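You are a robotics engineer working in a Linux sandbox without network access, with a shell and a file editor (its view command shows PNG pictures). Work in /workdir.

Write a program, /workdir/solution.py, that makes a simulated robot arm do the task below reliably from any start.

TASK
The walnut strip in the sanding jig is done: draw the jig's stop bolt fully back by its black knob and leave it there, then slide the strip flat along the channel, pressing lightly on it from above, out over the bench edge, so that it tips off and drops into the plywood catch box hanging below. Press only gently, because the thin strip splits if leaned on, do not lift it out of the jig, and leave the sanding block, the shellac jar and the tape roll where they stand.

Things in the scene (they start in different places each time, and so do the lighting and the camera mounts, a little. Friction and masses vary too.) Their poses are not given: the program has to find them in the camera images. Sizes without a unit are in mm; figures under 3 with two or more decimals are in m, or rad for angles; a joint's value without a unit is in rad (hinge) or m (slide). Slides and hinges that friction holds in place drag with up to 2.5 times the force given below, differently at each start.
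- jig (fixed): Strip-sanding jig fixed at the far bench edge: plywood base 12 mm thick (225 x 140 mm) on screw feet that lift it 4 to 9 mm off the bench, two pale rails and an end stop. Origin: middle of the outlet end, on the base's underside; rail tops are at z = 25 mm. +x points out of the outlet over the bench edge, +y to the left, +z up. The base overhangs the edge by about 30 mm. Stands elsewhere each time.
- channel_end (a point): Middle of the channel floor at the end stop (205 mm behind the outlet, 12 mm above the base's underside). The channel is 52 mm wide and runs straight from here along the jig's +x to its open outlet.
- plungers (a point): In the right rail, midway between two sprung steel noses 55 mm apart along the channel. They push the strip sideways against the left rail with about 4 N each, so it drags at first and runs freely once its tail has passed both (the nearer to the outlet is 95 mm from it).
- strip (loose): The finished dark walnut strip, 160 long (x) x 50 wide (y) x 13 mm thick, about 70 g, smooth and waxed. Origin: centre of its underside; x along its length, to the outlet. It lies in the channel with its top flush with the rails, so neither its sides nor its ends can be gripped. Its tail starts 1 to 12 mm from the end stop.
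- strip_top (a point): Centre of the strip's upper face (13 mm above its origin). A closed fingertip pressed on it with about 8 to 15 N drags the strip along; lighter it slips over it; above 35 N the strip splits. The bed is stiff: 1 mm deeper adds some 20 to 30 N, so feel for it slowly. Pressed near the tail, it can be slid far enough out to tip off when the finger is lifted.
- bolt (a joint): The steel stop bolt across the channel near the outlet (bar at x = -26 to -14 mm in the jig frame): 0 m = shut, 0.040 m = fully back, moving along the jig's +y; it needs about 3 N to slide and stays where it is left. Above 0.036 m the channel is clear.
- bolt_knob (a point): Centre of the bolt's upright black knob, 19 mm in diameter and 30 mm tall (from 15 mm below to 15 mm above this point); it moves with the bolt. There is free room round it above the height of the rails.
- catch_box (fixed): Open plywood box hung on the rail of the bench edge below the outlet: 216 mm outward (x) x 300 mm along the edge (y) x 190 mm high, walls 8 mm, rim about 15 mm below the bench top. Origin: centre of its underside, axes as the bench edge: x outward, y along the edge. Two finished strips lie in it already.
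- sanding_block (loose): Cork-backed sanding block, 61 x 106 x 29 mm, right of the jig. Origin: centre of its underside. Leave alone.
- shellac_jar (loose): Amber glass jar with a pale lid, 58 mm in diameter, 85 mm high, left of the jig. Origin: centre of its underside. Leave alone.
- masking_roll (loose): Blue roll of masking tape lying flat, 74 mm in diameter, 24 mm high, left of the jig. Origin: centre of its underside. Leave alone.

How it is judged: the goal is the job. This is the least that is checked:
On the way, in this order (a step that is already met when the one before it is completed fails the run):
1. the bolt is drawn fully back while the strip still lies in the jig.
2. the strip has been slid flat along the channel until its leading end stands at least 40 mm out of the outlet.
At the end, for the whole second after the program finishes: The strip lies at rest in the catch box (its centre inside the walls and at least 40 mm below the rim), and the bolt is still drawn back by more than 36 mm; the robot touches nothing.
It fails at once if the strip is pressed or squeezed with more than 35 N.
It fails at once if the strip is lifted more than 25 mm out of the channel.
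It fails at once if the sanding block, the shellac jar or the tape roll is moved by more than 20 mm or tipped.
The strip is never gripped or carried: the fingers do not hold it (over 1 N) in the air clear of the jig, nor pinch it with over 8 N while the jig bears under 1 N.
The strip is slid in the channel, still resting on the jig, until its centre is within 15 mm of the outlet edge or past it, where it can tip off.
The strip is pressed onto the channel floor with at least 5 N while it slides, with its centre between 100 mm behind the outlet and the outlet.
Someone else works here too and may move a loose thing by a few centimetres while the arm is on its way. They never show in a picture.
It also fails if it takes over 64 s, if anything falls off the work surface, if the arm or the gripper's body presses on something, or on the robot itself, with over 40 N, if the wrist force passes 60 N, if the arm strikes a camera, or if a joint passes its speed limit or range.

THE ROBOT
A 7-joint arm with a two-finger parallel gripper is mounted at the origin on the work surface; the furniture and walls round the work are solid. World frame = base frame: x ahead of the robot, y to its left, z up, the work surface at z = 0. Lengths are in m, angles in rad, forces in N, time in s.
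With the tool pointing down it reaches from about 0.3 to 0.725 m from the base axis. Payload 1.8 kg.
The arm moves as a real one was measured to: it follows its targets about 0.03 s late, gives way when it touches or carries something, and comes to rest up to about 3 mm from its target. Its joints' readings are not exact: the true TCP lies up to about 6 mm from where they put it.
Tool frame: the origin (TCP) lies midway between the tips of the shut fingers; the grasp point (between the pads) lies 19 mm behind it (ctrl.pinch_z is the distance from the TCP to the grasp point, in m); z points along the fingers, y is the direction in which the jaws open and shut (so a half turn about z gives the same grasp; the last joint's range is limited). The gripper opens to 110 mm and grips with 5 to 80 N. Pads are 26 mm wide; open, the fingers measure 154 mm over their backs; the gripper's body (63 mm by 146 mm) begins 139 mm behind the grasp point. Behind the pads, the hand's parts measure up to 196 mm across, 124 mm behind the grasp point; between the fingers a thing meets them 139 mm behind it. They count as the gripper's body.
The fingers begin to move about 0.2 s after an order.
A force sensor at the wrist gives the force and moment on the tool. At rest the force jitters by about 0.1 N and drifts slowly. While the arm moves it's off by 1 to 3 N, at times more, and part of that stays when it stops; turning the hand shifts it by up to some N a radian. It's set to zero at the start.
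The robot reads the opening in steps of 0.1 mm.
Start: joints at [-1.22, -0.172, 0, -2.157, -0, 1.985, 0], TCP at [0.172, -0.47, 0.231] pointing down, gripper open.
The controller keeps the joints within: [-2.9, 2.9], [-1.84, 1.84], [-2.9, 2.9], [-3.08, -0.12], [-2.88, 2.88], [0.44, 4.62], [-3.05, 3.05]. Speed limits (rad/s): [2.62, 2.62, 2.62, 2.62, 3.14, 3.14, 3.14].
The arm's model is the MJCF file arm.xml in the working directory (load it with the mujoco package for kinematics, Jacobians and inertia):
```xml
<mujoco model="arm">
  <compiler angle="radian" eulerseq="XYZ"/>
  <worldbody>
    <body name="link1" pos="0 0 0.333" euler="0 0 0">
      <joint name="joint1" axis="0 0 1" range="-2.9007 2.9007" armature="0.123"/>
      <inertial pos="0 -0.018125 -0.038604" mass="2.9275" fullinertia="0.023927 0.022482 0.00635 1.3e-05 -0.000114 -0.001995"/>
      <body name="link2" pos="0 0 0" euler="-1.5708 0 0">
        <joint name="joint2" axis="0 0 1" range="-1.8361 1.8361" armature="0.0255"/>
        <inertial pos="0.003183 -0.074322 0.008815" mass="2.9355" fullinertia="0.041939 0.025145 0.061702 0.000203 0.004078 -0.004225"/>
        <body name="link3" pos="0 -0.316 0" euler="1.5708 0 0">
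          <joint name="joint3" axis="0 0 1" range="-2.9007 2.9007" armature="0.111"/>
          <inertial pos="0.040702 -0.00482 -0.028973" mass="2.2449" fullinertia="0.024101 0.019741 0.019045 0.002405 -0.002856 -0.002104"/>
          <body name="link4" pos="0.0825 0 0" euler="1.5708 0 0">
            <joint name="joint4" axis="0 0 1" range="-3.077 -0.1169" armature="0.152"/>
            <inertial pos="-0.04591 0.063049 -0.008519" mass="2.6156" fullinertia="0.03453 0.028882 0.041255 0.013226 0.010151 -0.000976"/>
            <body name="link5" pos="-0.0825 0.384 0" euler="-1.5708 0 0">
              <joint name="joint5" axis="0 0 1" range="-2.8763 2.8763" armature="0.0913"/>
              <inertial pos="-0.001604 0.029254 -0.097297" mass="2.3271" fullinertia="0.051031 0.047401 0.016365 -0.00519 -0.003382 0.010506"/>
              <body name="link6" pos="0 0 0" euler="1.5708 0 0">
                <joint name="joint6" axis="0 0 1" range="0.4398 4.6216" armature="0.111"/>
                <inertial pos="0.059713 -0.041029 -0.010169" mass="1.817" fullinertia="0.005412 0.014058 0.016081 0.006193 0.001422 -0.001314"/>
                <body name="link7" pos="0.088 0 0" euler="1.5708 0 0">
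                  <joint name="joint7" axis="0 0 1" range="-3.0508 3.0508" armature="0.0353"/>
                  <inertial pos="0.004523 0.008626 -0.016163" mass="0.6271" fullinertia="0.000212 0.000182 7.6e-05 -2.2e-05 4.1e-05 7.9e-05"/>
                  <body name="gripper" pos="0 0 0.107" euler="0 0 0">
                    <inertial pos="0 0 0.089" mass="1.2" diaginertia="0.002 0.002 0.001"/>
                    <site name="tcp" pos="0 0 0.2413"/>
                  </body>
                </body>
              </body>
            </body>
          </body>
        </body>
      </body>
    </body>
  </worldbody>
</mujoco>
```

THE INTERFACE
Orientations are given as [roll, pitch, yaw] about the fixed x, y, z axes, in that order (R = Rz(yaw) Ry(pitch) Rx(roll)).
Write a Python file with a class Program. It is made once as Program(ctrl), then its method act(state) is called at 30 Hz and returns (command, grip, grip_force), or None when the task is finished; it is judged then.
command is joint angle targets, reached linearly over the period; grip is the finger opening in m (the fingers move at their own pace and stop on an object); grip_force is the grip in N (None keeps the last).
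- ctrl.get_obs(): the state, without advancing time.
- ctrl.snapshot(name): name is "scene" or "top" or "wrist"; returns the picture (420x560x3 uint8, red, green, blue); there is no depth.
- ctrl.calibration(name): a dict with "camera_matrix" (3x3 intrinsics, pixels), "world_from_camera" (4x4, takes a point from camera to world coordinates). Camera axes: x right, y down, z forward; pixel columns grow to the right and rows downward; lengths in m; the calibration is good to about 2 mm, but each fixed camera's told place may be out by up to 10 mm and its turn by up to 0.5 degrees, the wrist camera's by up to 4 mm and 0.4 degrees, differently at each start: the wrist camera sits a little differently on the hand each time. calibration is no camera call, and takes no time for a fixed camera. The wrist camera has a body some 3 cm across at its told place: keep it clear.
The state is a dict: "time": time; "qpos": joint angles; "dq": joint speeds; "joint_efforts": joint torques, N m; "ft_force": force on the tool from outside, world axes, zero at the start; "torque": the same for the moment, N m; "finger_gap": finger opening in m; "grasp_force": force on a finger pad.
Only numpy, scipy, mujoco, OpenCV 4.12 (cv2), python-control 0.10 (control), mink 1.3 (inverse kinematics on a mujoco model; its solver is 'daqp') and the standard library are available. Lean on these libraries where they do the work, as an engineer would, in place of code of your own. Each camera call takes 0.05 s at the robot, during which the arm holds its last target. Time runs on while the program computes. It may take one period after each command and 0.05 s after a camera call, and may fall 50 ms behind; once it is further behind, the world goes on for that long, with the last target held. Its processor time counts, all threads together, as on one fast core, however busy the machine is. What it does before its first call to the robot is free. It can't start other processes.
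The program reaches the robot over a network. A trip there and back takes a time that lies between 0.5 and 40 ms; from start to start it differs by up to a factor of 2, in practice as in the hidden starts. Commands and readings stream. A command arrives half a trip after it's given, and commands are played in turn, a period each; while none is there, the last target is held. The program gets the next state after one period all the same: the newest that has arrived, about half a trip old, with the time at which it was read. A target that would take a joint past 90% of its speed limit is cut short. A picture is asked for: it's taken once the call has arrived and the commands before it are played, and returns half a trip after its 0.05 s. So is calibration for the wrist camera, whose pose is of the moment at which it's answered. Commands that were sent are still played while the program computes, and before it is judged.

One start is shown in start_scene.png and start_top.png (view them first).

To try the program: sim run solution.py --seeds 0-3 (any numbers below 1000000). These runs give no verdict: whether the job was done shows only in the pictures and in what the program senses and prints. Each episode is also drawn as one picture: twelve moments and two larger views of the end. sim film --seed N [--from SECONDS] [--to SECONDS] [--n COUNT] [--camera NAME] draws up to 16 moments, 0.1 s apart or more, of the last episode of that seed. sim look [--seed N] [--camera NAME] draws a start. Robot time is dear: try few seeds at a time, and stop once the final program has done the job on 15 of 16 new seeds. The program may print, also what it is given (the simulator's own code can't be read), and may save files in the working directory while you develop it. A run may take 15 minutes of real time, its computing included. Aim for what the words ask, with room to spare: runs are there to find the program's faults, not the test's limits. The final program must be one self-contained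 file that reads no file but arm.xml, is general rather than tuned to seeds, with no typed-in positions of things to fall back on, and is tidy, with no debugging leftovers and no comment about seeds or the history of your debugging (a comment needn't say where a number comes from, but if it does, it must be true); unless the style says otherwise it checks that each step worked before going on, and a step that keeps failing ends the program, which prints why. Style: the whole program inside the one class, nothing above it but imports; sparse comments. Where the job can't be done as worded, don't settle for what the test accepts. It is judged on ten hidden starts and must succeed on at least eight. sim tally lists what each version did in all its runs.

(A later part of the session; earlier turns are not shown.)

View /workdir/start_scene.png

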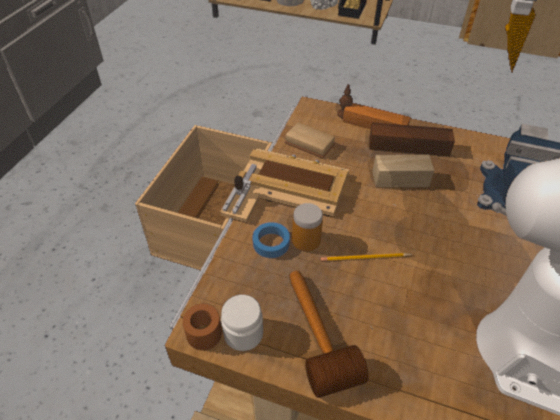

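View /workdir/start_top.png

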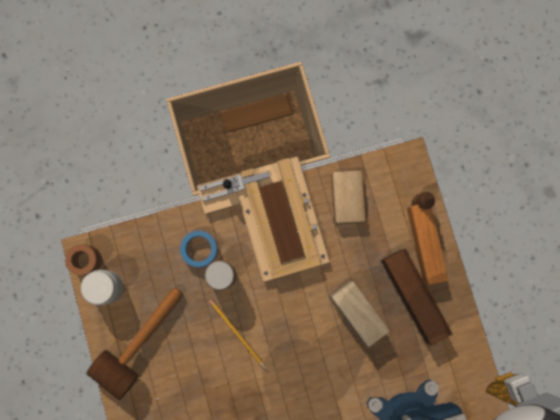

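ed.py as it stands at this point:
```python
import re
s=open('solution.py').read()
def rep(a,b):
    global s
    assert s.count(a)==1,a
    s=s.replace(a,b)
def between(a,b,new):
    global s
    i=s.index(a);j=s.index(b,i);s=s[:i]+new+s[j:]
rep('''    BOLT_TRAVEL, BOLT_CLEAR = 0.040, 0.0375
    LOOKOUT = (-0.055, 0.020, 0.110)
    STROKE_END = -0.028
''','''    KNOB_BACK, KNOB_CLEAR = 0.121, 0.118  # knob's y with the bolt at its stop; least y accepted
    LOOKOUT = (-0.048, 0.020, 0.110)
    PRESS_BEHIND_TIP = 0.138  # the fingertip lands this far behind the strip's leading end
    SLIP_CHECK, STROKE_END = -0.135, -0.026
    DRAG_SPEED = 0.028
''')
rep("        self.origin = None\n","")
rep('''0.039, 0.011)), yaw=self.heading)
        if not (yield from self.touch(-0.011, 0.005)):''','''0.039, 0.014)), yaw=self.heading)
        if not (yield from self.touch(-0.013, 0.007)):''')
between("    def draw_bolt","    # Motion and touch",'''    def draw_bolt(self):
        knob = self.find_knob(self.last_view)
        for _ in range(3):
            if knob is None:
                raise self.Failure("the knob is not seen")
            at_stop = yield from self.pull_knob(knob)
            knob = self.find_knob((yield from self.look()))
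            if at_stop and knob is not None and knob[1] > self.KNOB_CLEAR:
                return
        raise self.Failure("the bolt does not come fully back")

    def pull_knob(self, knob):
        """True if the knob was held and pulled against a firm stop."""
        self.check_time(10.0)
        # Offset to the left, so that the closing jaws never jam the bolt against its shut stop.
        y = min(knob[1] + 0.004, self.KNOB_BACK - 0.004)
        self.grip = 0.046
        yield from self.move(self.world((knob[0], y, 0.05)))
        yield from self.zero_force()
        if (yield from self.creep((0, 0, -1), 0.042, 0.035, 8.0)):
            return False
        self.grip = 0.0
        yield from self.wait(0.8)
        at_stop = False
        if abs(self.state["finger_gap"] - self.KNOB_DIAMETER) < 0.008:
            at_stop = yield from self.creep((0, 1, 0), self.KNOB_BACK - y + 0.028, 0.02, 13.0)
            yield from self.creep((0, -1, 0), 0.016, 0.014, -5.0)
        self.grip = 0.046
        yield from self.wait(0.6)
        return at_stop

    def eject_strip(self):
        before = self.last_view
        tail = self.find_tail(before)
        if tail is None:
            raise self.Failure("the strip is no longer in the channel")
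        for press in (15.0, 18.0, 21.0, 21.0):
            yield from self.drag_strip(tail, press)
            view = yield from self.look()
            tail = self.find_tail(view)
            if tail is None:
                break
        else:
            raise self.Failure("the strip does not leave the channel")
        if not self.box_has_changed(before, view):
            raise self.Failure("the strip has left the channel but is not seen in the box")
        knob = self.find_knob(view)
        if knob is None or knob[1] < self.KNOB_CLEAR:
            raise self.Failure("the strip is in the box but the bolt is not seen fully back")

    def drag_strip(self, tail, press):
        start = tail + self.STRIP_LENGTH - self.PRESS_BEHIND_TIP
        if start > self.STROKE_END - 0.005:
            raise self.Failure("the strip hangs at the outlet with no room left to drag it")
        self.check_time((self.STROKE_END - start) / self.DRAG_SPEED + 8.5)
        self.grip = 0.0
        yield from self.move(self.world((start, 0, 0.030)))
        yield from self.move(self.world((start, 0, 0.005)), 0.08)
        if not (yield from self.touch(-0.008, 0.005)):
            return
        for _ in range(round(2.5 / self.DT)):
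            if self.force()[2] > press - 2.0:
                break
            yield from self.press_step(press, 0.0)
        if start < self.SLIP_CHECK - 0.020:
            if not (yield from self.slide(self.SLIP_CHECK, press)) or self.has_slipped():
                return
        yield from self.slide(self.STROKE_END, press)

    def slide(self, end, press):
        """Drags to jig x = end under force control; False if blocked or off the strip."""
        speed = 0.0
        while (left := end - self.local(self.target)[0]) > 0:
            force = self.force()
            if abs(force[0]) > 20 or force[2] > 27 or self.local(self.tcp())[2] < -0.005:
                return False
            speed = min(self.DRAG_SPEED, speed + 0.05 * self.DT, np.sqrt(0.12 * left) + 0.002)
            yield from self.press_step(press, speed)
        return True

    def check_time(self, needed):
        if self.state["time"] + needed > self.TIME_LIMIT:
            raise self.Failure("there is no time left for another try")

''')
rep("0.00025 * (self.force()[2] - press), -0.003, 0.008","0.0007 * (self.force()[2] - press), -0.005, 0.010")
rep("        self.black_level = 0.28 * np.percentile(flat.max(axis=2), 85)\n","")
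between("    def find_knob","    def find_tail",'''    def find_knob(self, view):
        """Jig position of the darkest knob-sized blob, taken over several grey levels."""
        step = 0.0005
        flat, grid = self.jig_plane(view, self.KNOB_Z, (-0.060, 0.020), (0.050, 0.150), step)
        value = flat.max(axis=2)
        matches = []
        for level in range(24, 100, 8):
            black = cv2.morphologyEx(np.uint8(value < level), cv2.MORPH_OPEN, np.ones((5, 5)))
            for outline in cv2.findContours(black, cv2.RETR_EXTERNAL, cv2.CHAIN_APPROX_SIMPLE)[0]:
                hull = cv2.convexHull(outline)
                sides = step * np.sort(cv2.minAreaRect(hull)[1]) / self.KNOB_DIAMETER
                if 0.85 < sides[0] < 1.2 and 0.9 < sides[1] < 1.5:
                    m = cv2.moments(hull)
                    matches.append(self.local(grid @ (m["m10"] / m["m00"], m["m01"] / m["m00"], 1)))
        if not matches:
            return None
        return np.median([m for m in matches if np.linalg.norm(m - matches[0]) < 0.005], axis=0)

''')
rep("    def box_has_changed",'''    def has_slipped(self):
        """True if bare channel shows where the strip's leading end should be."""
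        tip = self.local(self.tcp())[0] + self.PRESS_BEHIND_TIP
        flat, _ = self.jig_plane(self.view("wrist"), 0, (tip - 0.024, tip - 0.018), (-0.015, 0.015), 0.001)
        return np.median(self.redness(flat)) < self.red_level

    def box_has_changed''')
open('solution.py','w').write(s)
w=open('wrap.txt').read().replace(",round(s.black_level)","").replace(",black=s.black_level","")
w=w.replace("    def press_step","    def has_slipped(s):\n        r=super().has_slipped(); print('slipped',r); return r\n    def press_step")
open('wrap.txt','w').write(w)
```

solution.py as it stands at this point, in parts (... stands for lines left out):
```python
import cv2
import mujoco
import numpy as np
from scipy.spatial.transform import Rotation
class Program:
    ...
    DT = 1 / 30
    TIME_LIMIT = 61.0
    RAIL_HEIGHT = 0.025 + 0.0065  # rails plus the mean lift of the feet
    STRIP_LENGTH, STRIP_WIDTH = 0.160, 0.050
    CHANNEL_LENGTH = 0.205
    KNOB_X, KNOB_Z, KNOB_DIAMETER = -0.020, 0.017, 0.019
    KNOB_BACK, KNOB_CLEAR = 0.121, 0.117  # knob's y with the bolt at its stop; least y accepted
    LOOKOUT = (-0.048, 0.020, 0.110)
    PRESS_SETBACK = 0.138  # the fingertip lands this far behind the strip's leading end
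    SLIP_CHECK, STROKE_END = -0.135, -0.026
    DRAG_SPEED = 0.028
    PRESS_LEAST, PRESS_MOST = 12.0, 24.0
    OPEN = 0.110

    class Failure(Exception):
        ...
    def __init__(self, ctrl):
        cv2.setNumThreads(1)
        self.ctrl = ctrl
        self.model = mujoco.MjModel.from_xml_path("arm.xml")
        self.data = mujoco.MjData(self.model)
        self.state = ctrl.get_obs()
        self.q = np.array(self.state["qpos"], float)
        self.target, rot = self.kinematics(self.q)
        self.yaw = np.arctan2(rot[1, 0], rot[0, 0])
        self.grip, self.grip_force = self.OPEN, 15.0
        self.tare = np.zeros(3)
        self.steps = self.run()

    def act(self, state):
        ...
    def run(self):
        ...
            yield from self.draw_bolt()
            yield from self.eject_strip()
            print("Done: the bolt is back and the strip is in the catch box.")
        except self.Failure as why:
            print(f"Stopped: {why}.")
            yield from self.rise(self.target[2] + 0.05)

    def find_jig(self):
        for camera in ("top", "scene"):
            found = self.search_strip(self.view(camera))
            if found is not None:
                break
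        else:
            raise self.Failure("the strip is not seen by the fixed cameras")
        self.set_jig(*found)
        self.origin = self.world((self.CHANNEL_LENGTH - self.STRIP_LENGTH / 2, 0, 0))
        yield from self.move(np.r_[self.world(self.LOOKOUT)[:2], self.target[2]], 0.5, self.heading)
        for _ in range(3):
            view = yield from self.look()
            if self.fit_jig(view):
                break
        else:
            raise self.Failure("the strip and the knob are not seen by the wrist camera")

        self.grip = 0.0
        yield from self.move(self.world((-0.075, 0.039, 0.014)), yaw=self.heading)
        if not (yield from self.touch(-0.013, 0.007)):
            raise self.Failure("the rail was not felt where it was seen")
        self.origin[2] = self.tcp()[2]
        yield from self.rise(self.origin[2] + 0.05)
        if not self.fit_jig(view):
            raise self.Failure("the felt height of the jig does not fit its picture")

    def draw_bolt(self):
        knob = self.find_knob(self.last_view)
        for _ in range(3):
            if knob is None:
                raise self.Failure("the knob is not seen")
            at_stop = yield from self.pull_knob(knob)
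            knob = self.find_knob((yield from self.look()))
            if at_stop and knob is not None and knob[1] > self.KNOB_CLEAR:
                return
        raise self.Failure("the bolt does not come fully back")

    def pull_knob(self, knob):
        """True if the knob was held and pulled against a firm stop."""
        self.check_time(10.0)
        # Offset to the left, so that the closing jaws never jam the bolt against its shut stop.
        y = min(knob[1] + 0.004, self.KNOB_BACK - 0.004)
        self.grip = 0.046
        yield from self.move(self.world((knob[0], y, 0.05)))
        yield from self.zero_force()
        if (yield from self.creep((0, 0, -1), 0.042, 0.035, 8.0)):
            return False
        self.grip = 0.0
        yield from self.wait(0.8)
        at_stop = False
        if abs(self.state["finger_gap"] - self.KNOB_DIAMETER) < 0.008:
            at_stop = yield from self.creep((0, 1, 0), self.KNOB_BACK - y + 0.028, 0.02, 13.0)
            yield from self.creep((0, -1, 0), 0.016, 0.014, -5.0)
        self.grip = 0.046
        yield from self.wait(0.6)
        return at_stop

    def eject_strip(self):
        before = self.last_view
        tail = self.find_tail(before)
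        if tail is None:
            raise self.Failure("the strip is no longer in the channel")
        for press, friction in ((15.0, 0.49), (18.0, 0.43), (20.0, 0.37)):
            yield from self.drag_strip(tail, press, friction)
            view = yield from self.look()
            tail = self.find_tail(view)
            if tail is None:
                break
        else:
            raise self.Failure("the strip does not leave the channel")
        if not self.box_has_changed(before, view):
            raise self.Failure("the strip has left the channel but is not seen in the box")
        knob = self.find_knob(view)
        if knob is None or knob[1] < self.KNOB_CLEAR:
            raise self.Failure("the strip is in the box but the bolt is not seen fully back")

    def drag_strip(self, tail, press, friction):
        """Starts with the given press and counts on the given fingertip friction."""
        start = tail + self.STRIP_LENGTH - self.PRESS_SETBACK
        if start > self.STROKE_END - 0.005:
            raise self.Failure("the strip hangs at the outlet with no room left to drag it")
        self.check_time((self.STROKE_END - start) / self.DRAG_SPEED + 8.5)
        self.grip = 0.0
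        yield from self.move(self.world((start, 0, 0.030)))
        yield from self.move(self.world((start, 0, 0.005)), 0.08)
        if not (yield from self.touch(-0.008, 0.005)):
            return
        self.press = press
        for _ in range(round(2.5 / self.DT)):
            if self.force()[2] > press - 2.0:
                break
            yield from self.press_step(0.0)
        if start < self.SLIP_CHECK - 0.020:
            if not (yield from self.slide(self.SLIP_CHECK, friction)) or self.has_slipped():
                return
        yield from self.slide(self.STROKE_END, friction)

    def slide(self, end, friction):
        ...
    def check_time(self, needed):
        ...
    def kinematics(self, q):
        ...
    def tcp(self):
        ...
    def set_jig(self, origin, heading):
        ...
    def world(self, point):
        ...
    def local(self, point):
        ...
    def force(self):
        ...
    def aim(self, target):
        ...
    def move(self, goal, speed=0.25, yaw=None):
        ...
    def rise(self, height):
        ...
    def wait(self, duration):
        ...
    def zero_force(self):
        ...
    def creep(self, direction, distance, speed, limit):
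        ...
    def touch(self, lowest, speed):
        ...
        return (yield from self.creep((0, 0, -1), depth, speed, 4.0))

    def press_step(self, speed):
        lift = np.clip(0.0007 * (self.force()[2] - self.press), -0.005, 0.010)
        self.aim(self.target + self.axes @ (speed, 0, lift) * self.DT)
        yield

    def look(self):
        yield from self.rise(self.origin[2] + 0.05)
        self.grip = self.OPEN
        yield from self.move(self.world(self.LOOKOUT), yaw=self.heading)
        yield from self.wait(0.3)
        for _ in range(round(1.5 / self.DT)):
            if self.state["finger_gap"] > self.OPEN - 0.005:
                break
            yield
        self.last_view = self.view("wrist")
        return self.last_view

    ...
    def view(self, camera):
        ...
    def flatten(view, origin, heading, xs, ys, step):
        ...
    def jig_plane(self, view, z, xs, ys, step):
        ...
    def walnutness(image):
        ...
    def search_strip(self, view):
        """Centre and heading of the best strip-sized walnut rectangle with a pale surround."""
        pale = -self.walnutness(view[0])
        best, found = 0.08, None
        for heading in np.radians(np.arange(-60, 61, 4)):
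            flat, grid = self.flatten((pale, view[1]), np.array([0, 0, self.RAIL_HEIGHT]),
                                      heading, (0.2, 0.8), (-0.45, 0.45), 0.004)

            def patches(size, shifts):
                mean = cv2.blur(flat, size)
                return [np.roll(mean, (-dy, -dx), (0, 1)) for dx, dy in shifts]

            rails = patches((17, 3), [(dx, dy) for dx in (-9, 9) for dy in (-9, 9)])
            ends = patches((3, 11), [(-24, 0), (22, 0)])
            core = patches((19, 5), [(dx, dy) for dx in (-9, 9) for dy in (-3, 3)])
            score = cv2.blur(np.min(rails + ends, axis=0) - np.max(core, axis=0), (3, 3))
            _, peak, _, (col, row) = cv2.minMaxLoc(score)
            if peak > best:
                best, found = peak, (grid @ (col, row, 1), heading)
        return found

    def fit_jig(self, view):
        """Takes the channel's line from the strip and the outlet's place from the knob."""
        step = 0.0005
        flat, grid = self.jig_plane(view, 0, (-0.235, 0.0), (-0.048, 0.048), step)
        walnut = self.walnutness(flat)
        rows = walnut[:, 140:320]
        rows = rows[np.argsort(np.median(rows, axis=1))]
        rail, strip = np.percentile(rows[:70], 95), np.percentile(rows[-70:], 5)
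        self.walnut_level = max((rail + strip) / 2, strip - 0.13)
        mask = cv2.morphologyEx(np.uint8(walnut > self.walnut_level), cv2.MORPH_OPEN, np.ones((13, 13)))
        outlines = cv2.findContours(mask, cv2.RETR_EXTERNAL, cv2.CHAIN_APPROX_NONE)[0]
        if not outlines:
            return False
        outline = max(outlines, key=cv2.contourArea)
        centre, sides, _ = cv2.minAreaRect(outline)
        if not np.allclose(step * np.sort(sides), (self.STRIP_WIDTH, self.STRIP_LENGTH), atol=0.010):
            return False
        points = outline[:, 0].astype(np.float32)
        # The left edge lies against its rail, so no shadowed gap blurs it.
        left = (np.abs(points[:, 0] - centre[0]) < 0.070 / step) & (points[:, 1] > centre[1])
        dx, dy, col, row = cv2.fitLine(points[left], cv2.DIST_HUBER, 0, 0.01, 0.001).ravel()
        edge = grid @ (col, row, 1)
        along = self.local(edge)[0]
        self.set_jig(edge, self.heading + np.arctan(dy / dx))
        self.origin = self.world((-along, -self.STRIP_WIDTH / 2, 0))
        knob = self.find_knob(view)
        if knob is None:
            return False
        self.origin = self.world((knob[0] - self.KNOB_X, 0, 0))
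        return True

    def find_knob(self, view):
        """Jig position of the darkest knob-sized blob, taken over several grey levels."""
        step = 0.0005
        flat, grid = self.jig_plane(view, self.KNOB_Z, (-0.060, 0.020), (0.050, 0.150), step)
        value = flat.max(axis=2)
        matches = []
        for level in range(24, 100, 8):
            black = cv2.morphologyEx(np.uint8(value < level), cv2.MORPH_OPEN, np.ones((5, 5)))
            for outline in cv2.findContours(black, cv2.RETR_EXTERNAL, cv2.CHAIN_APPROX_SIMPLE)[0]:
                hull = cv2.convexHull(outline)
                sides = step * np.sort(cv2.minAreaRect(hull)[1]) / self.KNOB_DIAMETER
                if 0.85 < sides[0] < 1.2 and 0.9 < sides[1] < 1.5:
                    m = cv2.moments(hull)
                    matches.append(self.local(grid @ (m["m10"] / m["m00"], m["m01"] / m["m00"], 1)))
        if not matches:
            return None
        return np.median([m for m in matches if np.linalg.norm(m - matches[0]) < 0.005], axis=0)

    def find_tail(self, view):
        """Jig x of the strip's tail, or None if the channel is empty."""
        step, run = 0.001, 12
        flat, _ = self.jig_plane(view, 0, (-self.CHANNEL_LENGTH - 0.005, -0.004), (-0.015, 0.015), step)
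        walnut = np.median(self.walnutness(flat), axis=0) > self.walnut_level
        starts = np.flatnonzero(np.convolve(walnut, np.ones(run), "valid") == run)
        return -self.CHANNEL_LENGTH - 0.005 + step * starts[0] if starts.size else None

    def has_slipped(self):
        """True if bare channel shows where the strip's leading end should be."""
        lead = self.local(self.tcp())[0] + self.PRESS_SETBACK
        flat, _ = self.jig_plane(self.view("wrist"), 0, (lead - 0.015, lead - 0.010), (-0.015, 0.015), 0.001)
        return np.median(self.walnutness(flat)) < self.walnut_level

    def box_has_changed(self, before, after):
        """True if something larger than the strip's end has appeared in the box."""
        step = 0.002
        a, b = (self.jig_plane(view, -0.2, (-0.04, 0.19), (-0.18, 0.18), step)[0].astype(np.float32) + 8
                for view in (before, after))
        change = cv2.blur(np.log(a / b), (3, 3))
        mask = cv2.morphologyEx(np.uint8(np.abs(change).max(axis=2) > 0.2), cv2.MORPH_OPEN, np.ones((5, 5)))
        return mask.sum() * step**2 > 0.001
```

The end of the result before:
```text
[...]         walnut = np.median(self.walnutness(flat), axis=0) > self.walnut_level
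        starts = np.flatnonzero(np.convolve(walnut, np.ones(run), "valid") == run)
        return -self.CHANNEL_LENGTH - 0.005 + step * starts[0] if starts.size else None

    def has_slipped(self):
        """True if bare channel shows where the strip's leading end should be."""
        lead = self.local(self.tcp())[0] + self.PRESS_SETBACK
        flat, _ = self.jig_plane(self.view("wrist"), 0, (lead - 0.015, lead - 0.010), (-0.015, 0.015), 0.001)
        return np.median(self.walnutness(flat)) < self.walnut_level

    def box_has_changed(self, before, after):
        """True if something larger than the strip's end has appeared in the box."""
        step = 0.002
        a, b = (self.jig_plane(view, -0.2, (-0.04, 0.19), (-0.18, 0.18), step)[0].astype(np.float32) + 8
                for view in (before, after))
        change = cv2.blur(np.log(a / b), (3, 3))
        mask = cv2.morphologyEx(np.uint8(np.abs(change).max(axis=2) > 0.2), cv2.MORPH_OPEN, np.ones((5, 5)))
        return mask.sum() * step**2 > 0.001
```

```bash
cd /workdir; sim run solution.py --seeds 100-107
```

```text
seed 100: ran (29.33 s, 0.17 s of it while the program computed)
  peaks (forces smoothed over 0.04 s; joint_speed as a share of its limit): {'wrist_N': 19.92, 'joint_speed': 0.42}
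  printed:
    Done: the bolt is back and the strip is in the catch box.
seed 101: ran (30.12 s, 0.14 s of it while the program computed)
  peaks (forces smoothed over 0.04 s; joint_speed as a share of its limit): {'wrist_N': 17.5, 'joint_speed': 0.41}
  printed:
    Done: the bolt is back and the strip is in the catch box.
seed 102: ran (29.77 s, 0.16 s of it while the program computed)
  peaks (forces smoothed over 0.04 s; joint_speed as a share of its limit): {'wrist_N': 17.47, 'joint_speed': 0.36}
  printed:
    Done: the bolt is back and the strip is in the catch box.
seed 103: ran (30.39 s, 0.14 s of it while the program computed)
  peaks (forces smoothed over 0.04 s; joint_speed as a share of its limit): {'wrist_N': 19.4, 'joint_speed': 0.36}
  printed:
    Done: the bolt is back and the strip is in the catch box.
seed 104: ran (29.6 s)
  peaks (forces smoothed over 0.04 s; joint_speed as a share of its limit): {'wrist_N': 17.61, 'joint_speed': 0.39}
  printed:
    Done: the bolt is back and the strip is in the catch box.
seed 105: ran (30.27 s)
  peaks (forces smoothed over 0.04 s; joint_speed as a share of its limit): {'wrist_N': 18.03, 'joint_speed': 0.37}
  printed:
    Done: the bolt is back and the strip is in the catch box.
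seed 106: ran (7.19 s)
  peaks (forces smoothed over 0.04 s; joint_speed as a share of its limit): {'wrist_N': 2.94, 'joint_speed': 0.39}
  printed:
    Stopped: the strip and the knob are not seen by the wrist camera.
seed 107: ran (29.67 s)
  peaks (forces smoothed over 0.04 s; joint_speed as a share of its limit): {'wrist_N': 19.74, 'joint_speed': 0.43}
  printed:
    Done: the bolt is back and the strip is in the catch box.
seed 100 drawn, picture: /workdir/pics/film_24_100.png
seed 101 drawn, picture: /workdir/pics/film_24_101.png
seed 102 drawn, picture: /workdir/pics/film_24_102.png
seed 103 drawn, picture: /workdir/pics/film_24_103.png
seed 104 drawn, picture: /workdir/pics/film_24_104.png
seed 105 drawn, picture: /workdir/pics/film_24_105.png
seed 106 drawn, picture: /workdir/pics/film_24_106.png
seed 107 drawn, picture: /workdir/pics/film_24_107.png
8 run
```

View /workdir/pics/film_24_106.png

```bash
cd /workdir; cat solution.py wrap.txt > dev.py; sim run dev.py --seeds 106; cat > t10.py <<'E'
import pickle,glob,sys,cv2,numpy as np
from solution import Program
P=Program.__new__(Program)
D=pickle.load(open(sorted(glob.glob('d/r_*'))[-1],'rb'));P.set_jig(D['origin'],D['heading'])
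v=D['views'][1][1]
f=P.jig_plane(v,0,(-.235,0.02),(-.048,.15),.0005)[0];w=P.walnutness(f)
g=lambda a:np.dstack([np.clip(a,0,255).astype(np.uint8)]*3)
k=P.jig_plane(v,.017,(-.06,.02),(.05,.15),.00025)[0]
print(k.max(2)[::12,100:240:8])
cv2.imwrite('m.png',np.hstack([f,g(w*255),g((w>D['red'])*255),k[:f.shape[0]]])[...,::-1])
E
python t10.py
```

View /workdir/m.png

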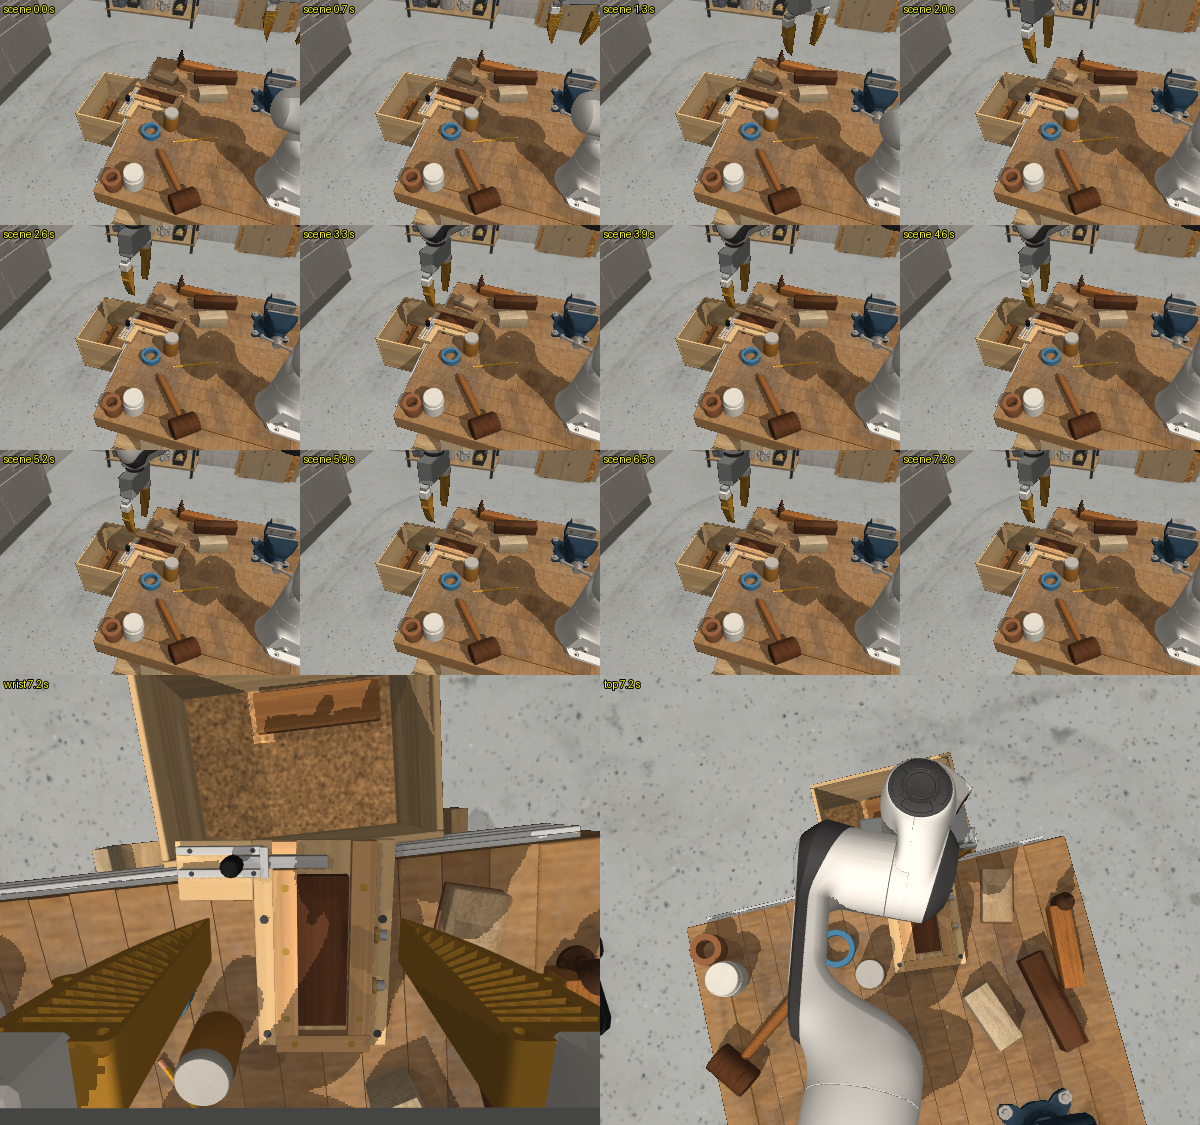

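```text
seed 106: ran (7.19 s)
  peaks (forces smoothed over 0.04 s; joint_speed as a share of its limit): {'wrist_N': 2.94, 'joint_speed': 0.39}
  printed:
    knob 3.2083 None
    fit False [ 0.6595 -0.1153  0.0315] 0.14 -> [ 0.659  -0.1097  0.0315] 0.1506 0.433
    knob 4.1417 None
    fit False [ 0.659  -0.1097  0.0315] 0.151 -> [ 0.659  -0.1097  0.0315] 0.151 0.438
    knob 5.075 None
    fit False [ 0.659  -0.1097  0.0315] 0.151 -> [ 0.6589 -0.1098  0.0315] 0.15 0.437
    Stopped: the strip and the knob are not seen by the wrist camera.
seed 106 drawn, picture: /workdir/pics/film_25_106.png
1 run
[[213 214 213 215 179 173 170 189 186 143 146 162 163 174 174 171 162 119]
 [191 193 194 193 189 185 187 189 190 188 185 184 182 164 173 172 164 119]
 [207 206 206 205 206 206 207 206 206 206 205 205 204 180 144 172 163 117]
 [194 195 195 191 194 201 205 206 203 201 201 203 204 182 146 170 162 114]
 [204 201 202 164 177 181 187 193 192 150 180 211 211 207 146 172 167 115]
 [184 121 137 163 177 182 184 191 191 150 178 144 110 158 141 169 166 115]
 [199 158 183 163 177 181 184 182 187 148 141 128 125 159 147 183 176 121]
 [205 202 201 166 177 181 183 166 146 132 141 160 162 161 150 184 176 129]
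 [206 201 201 163 176 182 184 146 135 126 148 161 161 160 155 183 176 143]
 [213 202 195 105  90  85  84  91 125 127 145 160 162 160 154 183 175 145]
 [215 174  96  92  88  86  84  83  80  91 147 160 162 160 152 183 173 152]
 [121 102  97  94  90  87  84  82  80  79 155 160 161 163 164 183 172 148]
 [111 106 101  97  94  91  86  82  80  80 201 212 211 201 164 183 170 146]
 [114 109 102  98  96  92  89  82  81 124 216 212 211 202 163 183 167 131]
 [117 110 104  99  96  92  88  82 103 227 216 212 211 201 161 183 166 143]
 [140 112 105 100  95  93  86 144 224 219 217 212 211 200 165 183 165 136]
 [213 193 169 121 115 136 167 183 226 222 207 212 212 200 161 182 163 140]
 [213 210 210 160 165 174 175 181 226 227 207 212 211 198 158 183 164 122]
 [212 209 210 159 167 174 175 199 226 221 208 212 211 199 158 182 164 120]
 [212 210 210 158 167 174 175 213 226 227 209 212 212 199 162 182 166 128]
 [211 210 210 161 166 174 175 212 226 220 208 212 211 197 159 181 166 130]
 [211 209 209 161 167 174 175 212 226 223 209 212 211 196 157 181 166 127]
 [210 209 208 160 168 174 175 227 230 224 211 212 211 197 158 182 166 120]
 [209 208 208 161 168 175 175 227 232 229 214 211 211 195 163 182 167 120]
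 [181 141 163 158 168 175 175 227 232 231 211 116 113 191 161 181 167 124]
 [196 161 198 158 167 174 191 228 232 229 213 149 159 193 159 181 167 119]
 [209 208 206 159 171 175 190 228 232 230 214 212 210 192 169 181 166 129]
 [208 206 205 159 208 222 224 228 231 231 216 212 210 192 202 202 187 126]
 [207 205 205 183 219 221 223 227 231 231 214 211 210 192 227 232 181 127]
 [170 204 203 166 156 212 215 200 121 134 133 131 129 128 126 126 126 127]
 [164 200 204 155 156 212 215 187 174 168 162 153 145 139 136 133 131 131]
 [175 203 202 152 166 213 214 175 218 221 222 222 221 219 220 215 212 206]
 [165 204 193 150 152 160 191 198 204 207 211 214 219 220 221 223 223 223]
 [168 204 188 154 147 146 195 203 202 201 204 204 203 204 203 200 197 177]]
```

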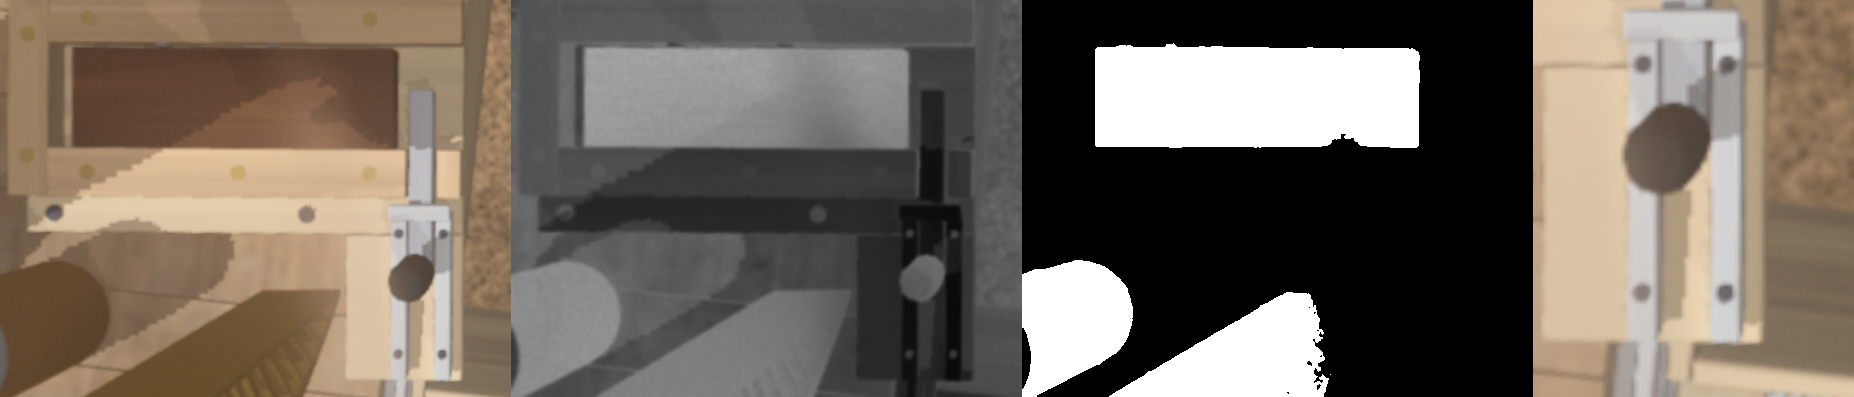

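```bash
cd /workdir; python -c "
import pickle,glob,cv2,numpy as np
fs=sorted(glob.glob('d/r_*'))
D=pickle.load(open(fs[-1],'rb'));E=pickle.load(open(fs[1],'rb'))
a=[v[1][0] for v in D['views']];b=[v[1][0] for v in E['views']]
cv2.imwrite('m.png',np.vstack([np.hstack([a[0],a[1],a[3]]),np.hstack(b[:3])])[...,::-1])"
```

View /workdir/m.png

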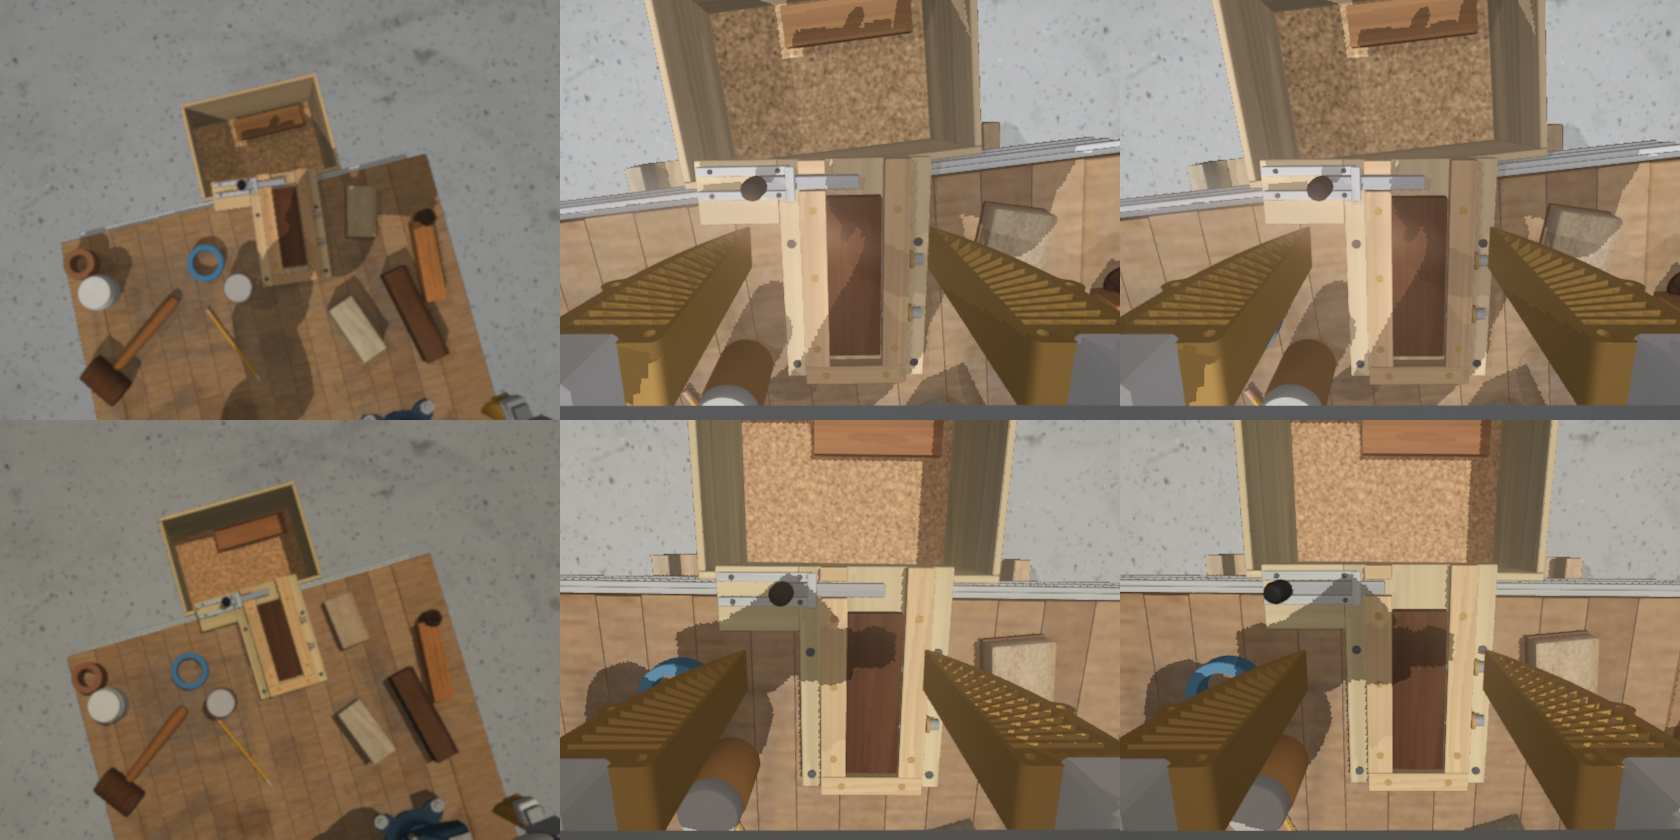

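```bash
cd /workdir; cp solution.py v3.py; cat > ed5.py <<'E'
exec(open('ed.py').read().split("rep('''    BOLT")[0])
rep("    LOOKOUT = (-0.048, 0.020, 0.110)\n","    LOOKOUTS = ((-0.048, 0.020, 0.110), (-0.125, 0.010, 0.110))\n    CONTRAST = 0.04  # least walnutness of the strip over its rails\n")
rep("        self.tare = np.zeros(3)\n","        self.tare = np.zeros(3)\n        self.views = {}\n")
between("    def find_jig","    def pull_knob",'''    def find_jig(self):
        guesses = [self.search_strip(self.view(camera)) for camera in ("top", "scene")]
        for _, centre, heading in sorted(guesses, key=lambda guess: -guess[0]):
            self.set_jig(centre, heading)
            self.origin = self.world((self.CHANNEL_LENGTH - self.STRIP_LENGTH / 2, 0, 0))
            yield from self.move(np.r_[self.world(self.LOOKOUTS[0])[:2], self.target[2]], 0.5, heading)
            if (yield from self.survey(self.fit_jig)) is not None:
                break
        else:
            raise self.Failure("the strip and the knob are not seen by the wrist camera")

        self.grip = 0.0
        yield from self.move(self.world((-0.075, 0.039, 0.014)), yaw=self.heading)
        if not (yield from self.touch(-0.013, 0.007)):
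            raise self.Failure("the rail was not felt where it was seen")
        self.origin[2] = self.tcp()[2]
        yield from self.rise(self.origin[2] + 0.05)

    def draw_bolt(self):
        knob = self.fit_jig(self.last_view)
        if knob is None:
            knob = yield from self.survey(self.fit_jig)
        for _ in range(3):
            if knob is None:
                raise self.Failure("the knob is not seen")
            at_stop = yield from self.pull_knob(knob)
            knob = yield from self.survey(self.find_knob)
            if at_stop and knob is not None and knob[1] > self.KNOB_CLEAR:
                return
        raise self.Failure("the bolt does not come fully back")

''')
between("        before = self.last_view","    def drag_strip",'''        before = self.views[self.LOOKOUTS[0]]
        tail = self.find_tail(self.last_view)
        if tail is None:
            tail = yield from self.survey(self.find_tail)
        if tail is None:
            raise self.Failure("the strip is no longer in the channel")
        for press, friction in ((15.0, 0.49), (18.0, 0.43), (20.0, 0.37)):
            yield from self.drag_strip(tail, press, friction)
            tail = yield from self.survey(self.find_tail)
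            if tail is None:
                break
        else:
            raise self.Failure("the strip does not leave the channel")
        if not self.box_has_changed(before, self.views[self.LOOKOUTS[0]]):
            raise self.Failure("the strip has left the channel but is not seen in the box")
        knobs = [self.find_knob(view) for view in self.views.values()]
        if not any(knob is not None and knob[1] > self.KNOB_CLEAR for knob in knobs):
            raise self.Failure("the strip is in the box but the bolt is not seen fully back")

''')
rep("self.DRAG_SPEED + 8.5","self.DRAG_SPEED + 9.5")
rep("self.check_time(10.0)","self.check_time(11.0)")
between("    def look(self)","    # Vision",'''    def survey(self, finder):
        """Tries the wrist camera's viewpoints in turn until the finder has a result."""
        yield from self.rise(self.origin[2] + 0.05)
        self.grip = self.OPEN
        for spot in self.LOOKOUTS:
            yield from self.move(self.world(spot), yaw=self.heading)
            yield from self.wait(0.3)
            self.views[spot] = self.last_view = self.view("wrist")
            result = finder(self.last_view)
            if result is not None:
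                return result
        return None

''')
rep('"""Centre and heading of the best','"""Score, centre and heading of the best')
rep("best, found = 0.08, None","found = []")
rep('''            if peak > best:
                best, found = peak, (grid @ (col, row, 1), heading)
        return found
''','''            found.append((peak, grid @ (col, row, 1), heading))
        return max(found, key=lambda guess: guess[0])
''')
between("    def fit_jig","    def box_has_changed",'''    def fit_jig(self, view):
        """Takes the channel's line from the strip and the outlet from the knob; returns the knob."""
        step = 0.0005
        width, band = round(self.STRIP_WIDTH / step), 8
        flat, grid = self.jig_plane(view, 0, (-0.185, -0.060), (-0.055, 0.055), step)
        mean = cv2.blur(self.walnutness(flat), (15, band - 1))[:, 5::10]
        fall = mean[:-band] - mean[band:]
        rows = width + np.argmax(fall[width:] - cv2.blur(fall, (1, 5))[:-width], axis=0)
        # The left edge lies against its rail, so no shadowed gap blurs it.
        points = np.c_[5 + 10 * np.arange(rows.size), rows + band / 2].astype(np.float32)
        dx, dy, col, row = cv2.fitLine(points, cv2.DIST_WELSCH, 0, 0.01, 0.001).ravel()
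        if np.mean(np.abs((points - (col, row)) @ (-dy, dx)) < 0.0015 / step) < 0.6:
            return None
        edge = grid @ (col, row, 1)
        along = self.local(edge)[0]
        self.set_jig(edge, self.heading + np.arctan(dy / dx))
        self.origin = self.world((-along, -self.STRIP_WIDTH / 2, 0))
        knob = self.find_knob(view)
        if knob is None:
            return None
        self.origin = self.world((knob[0] - self.KNOB_X, 0, 0))
        return np.array([self.KNOB_X, knob[1], knob[2]])

    def find_knob(self, view):
        """Jig position of the dark, knob-sized blob that persists over the most grey levels."""
        step = 0.0005
        flat, grid = self.jig_plane(view, self.KNOB_Z, (-0.065, 0.025), (0.055, 0.145), step)
        value = cv2.GaussianBlur(flat[..., 1], (0, 0), 1.0)
        value = cv2.morphologyEx(value, cv2.MORPH_CLOSE, cv2.getStructuringElement(cv2.MORPH_ELLIPSE, (9, 9)))
        centres = []
        for level in range(12, 180, 3):
            for outline in cv2.findContours(np.uint8(value < level), cv2.RETR_EXTERNAL, cv2.CHAIN_APPROX_SIMPLE)[0]:
                if outline.min() == 0 or outline.max() == len(value) - 1:
                    continue
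                sides = np.sort(cv2.minAreaRect(outline)[1])
                narrow, wide = sides * step / self.KNOB_DIAMETER
                m = cv2.moments(outline)
                if 0.87 < narrow < 1.15 and wide < 1.55 and 0.72 < m["m00"] / sides.prod() < 0.88:
                    centres.append(self.local(grid @ (m["m10"] / m["m00"], m["m01"] / m["m00"], 1)))
        if not centres:
            return None
        centres = np.array(centres)
        near = np.linalg.norm(centres[:, None] - centres, axis=2) < 0.0015
        agreed = centres[near[near.sum(axis=1).argmax()]]
        return np.median(agreed, axis=0) if len(agreed) >= 4 else None

    def contrast(self, view, xs):
        """Per millimetre along x: how much more walnut the channel is than both its rails."""
        def band(ys):
            return np.median(self.walnutness(self.jig_plane(view, 0, xs, ys, 0.001)[0]), axis=0)

        return band((-0.020, 0.020)) - np.maximum(band((0.029, 0.037)), band((-0.039, -0.031)))

    def find_tail(self, view):
        """Jig x of the strip's tail, or None if the channel is empty."""
        first, length = -self.CHANNEL_LENGTH - 0.005, round(self.STRIP_LENGTH / 0.001)
        contrast = self.contrast(view, (first, -0.004))
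        votes = np.clip(contrast - self.CONTRAST, -0.1, 0.2)
        tail = np.argmax([votes[i:i + length].sum() for i in range(len(votes) - 40)])
        if np.mean(contrast[tail:tail + length] > self.CONTRAST) < 0.75:
            return None
        return first + 0.001 * tail

    def has_slipped(self):
        """True if bare channel shows where the strip's leading end should be."""
        lead = self.local(self.tcp())[0] + self.PRESS_SETBACK
        return np.median(self.contrast(self.view("wrist"), (lead - 0.015, lead - 0.010))) < self.CONTRAST

''')
open('solution.py','w').write(s)
w=open('wrap.txt').read().replace(",round(s.walnut_level,3)","").replace(",red=s.walnut_level","");open('wrap.txt','w').write(w)
E
python ed5.py; cat > st.py <<'E'
import pickle,glob,sys,cv2,numpy as np,time
from solution import Program
import v3
P=Program.__new__(Program);Q=v3.Program.__new__(v3.Program);np.set_printoptions(precision=1,suppress=True)
rng=np.random.default_rng(0);Y,X=np.mgrid[:420,:560]
def sm(v,c,a=.7,sg=55):
    if c is None: return v
    m=(a*np.exp(-((X-c[0])**2+(Y-c[1])**2)/2/sg**2))[...,None]
    im=v[0].astype(np.float32);b=cv2.GaussianBlur(im,(0,0),3)
    im=(im*(1-m)+b*m)*(1-m)+m*np.array([180,155,130])+rng.normal(0,1.5,im.shape)*m
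    return np.clip(im,0,255).astype(np.uint8),v[1]
for f in sorted(glob.glob('d/r_*')):
    D=pickle.load(open(f,'rb'));V=[v[1] for v in D['views'] if v[0]=='wrist']
    full=len(V)>=4 and P.__class__ and f!=sorted(glob.glob('d/r_*'))[0]
    P.set_jig(D['origin'],D['heading']);k0=P.fit_jig(V[0]);o,h=P.origin.copy(),P.heading
    t0=P.find_tail(V[1]);kb=P.find_knob(V[1])
    out=dict(fitN=0,fitBad=0,kN=0,kBad=0,tN=0,tBad=0,eBad=0);mx=np.zeros(4)
    cs=[None]+([(x,y) for x in (150,200,250,300,350) for y in (130,180,230,290,350)] if full else [])
    for c in cs:
        P.set_jig(o,h);P.set_jig(P.world(np.r_[rng.uniform(-.015,.015,2),0]),h+rng.uniform(-.05,.05))
        k=P.fit_jig(sm(V[0],c))
        if k is None: out['fitN']+=1
        else:
            e=max(np.linalg.norm(P.origin-o),abs(k[1]-k0[1]));mx[0]=max(mx[0],e*1e3);mx[1]=max(mx[1],abs(np.degrees(P.heading-h)));out['fitBad']+=int(e>.003)
        P.set_jig(o,h);v=sm(V[1],c);k=P.find_knob(v)
        if k is None: out['kN']+=1
        else: e=np.linalg.norm(k-kb);mx[2]=max(mx[2],e*1e3);out['kBad']+=int(e>.002)
        t=P.find_tail(v)
        if t is None: out['tN']+=1
        else: mx[3]=max(mx[3],abs(t-t0)*1e3);out['tBad']+=int(abs(t-t0)>.006)
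        if full and P.find_tail(sm(V[-1],c)) is not None: out['eBad']+=1
    print((o-D['origin'])*1e3,'%.2f'%np.degrees(h-D['heading']),k0[1].round(4),kb[1].round(4),[None if P.find_tail(v) is None else round(float(P.find_tail(v)),3) for v in V],{k:v for k,v in out.items() if v},mx)
t=time.time();P.fit_jig(V[0]);print(time.time()-t)
E
python st.py
```

```text
[0.1 0.  0. ] 0.00 0.0835 0.1205 [-0.197, -0.198, -0.198, -0.198] {} [0.3 0.2 0.  0. ]
[-0.2 -0.8  0. ] -0.23 0.0818 0.1216 [-0.198, -0.2, -0.186, None] {'fitN': 1, 'tN': 1} [1.4 0.5 0.4 3. ]
[0.2 0.5 0. ] 0.32 0.0817 0.1203 [-0.198, -0.198, -0.145, None] {'fitN': 3, 'kN': 2, 'tBad': 2} [0.4 0.2 0.7 6. ]
[0.3 0.4 0. ] 0.29 0.081 0.1209 [-0.199, -0.2, -0.145, None] {'fitN': 1, 'tN': 1} [1.7 0.6 0.4 4. ]
[0. 0. 0.] 0.00 0.0836 0.1206 [-0.197, -0.198, -0.145, None] {'kN': 1, 'tN': 4} [1.7 0.3 0.7 2. ]
[ 0.2 -0.1  0. ] 0.12 0.0804 0.1196 [-0.197, -0.197, -0.147, None] {'fitBad': 6, 'kN': 1} [54.   0.2  0.6  5. ]
[-0.3  0.7  0. ] -0.10 0.0827 0.1201 [-0.193, -0.194, -0.144, None] {} [1.2 0.4 1.3 6. ]
[-0.3 -0.   0. ] -0.18 0.0836 0.1213 [-0.197, -0.197, -0.142, None] {'fitN': 1} [0.9 0.3 1.4 5. ]
[-0.1  0.5  0. ] 0.00 0.0813 0.1202 [-0.199, -0.198, -0.147, -0.163, None] {} [0.7 0.1 0.5 3. ]
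[0. 0. 0.] 0.00 0.0837 0.1219 [-0.202, -0.202, -0.179, -0.178, -0.145, None] {} [0.9 0.3 0.4 3. ]
[-0.3  0.8  0. ] -0.06 0.0826 0.12 [-0.193, -0.194, -0.144, None] {'kN': 1} [0.9 0.2 1.3 6. ]
[-0.1  0.5  0. ] 0.00 0.0813 0.1202 [-0.199, -0.198, -0.148, None] {} [0.7 0.2 0.5 3. ]
[0. 0. 0.] 0.00 0.0837 0.1218 [-0.202, -0.202, -0.144, None] {} [1.2 0.4 0.4 3. ]
[-5.7  0.6  0. ] 0.34 0.0854 0.0853 [-0.192, -0.192, -0.192] {} [0.2 0.1 0.  0. ]
0.017290592193603516
```

```bash
cd /workdir; cat > st2.py <<'E'
exec(open('st.py').read().split("for f in")[0])
D=pickle.load(open(sorted(glob.glob('d/r_*'))[5],'rb'));V=[v[1] for v in D['views'] if v[0]=='wrist']
o,h=D['origin'],D['heading'];I=[]
for c in [(x,y) for x in (150,200,250,300,350) for y in (130,180,230,290,350)]:
    P.set_jig(o,h);d=np.r_[rng.uniform(-.015,.015,2),0];P.set_jig(P.world(d),h+rng.uniform(-.05,.05))
    v=sm(V[0],c);k=P.fit_jig(v)
    if k is not None and np.linalg.norm(P.origin-o)>.003:
        print(c,d*1e3,P.axes.T@(P.origin-o)*1e3,k*1e3,np.degrees(P.heading-h))
        p=v[1]@np.r_[P.world(k),1];im=v[0].copy();cv2.circle(im,tuple((p[:2]/p[2]).astype(int)),16,(255,0,0));I.append(im)
cv2.imwrite('m.png',np.hstack(I[:3])[...,::-1])
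E
python st2.py
```

View /workdir/m.png

```text
(150, 350) [12.2  8.9  0. ] [39.9 -0.3  0. ] [-20.  134.5  17. ] -0.01873736204526981
(200, 230) [  8.5 -13.5   0. ] [40.3 -0.   0. ] [-20.  134.2  17. ] 0.11152724334183159
(200, 290) [10.4  9.5  0. ] [40.1 -0.2  0. ] [-20.  134.3  17. ] 0.027830477340667206
(250, 230) [13.4 -9.8  0. ] [40.5  0.   0. ] [-20. 134.  17.] 0.1925590146472004
(300, 180) [11.8  4.4  0. ] [40.3 -0.   0. ] [-20.  134.1  17. ] 0.1273183406230947
```

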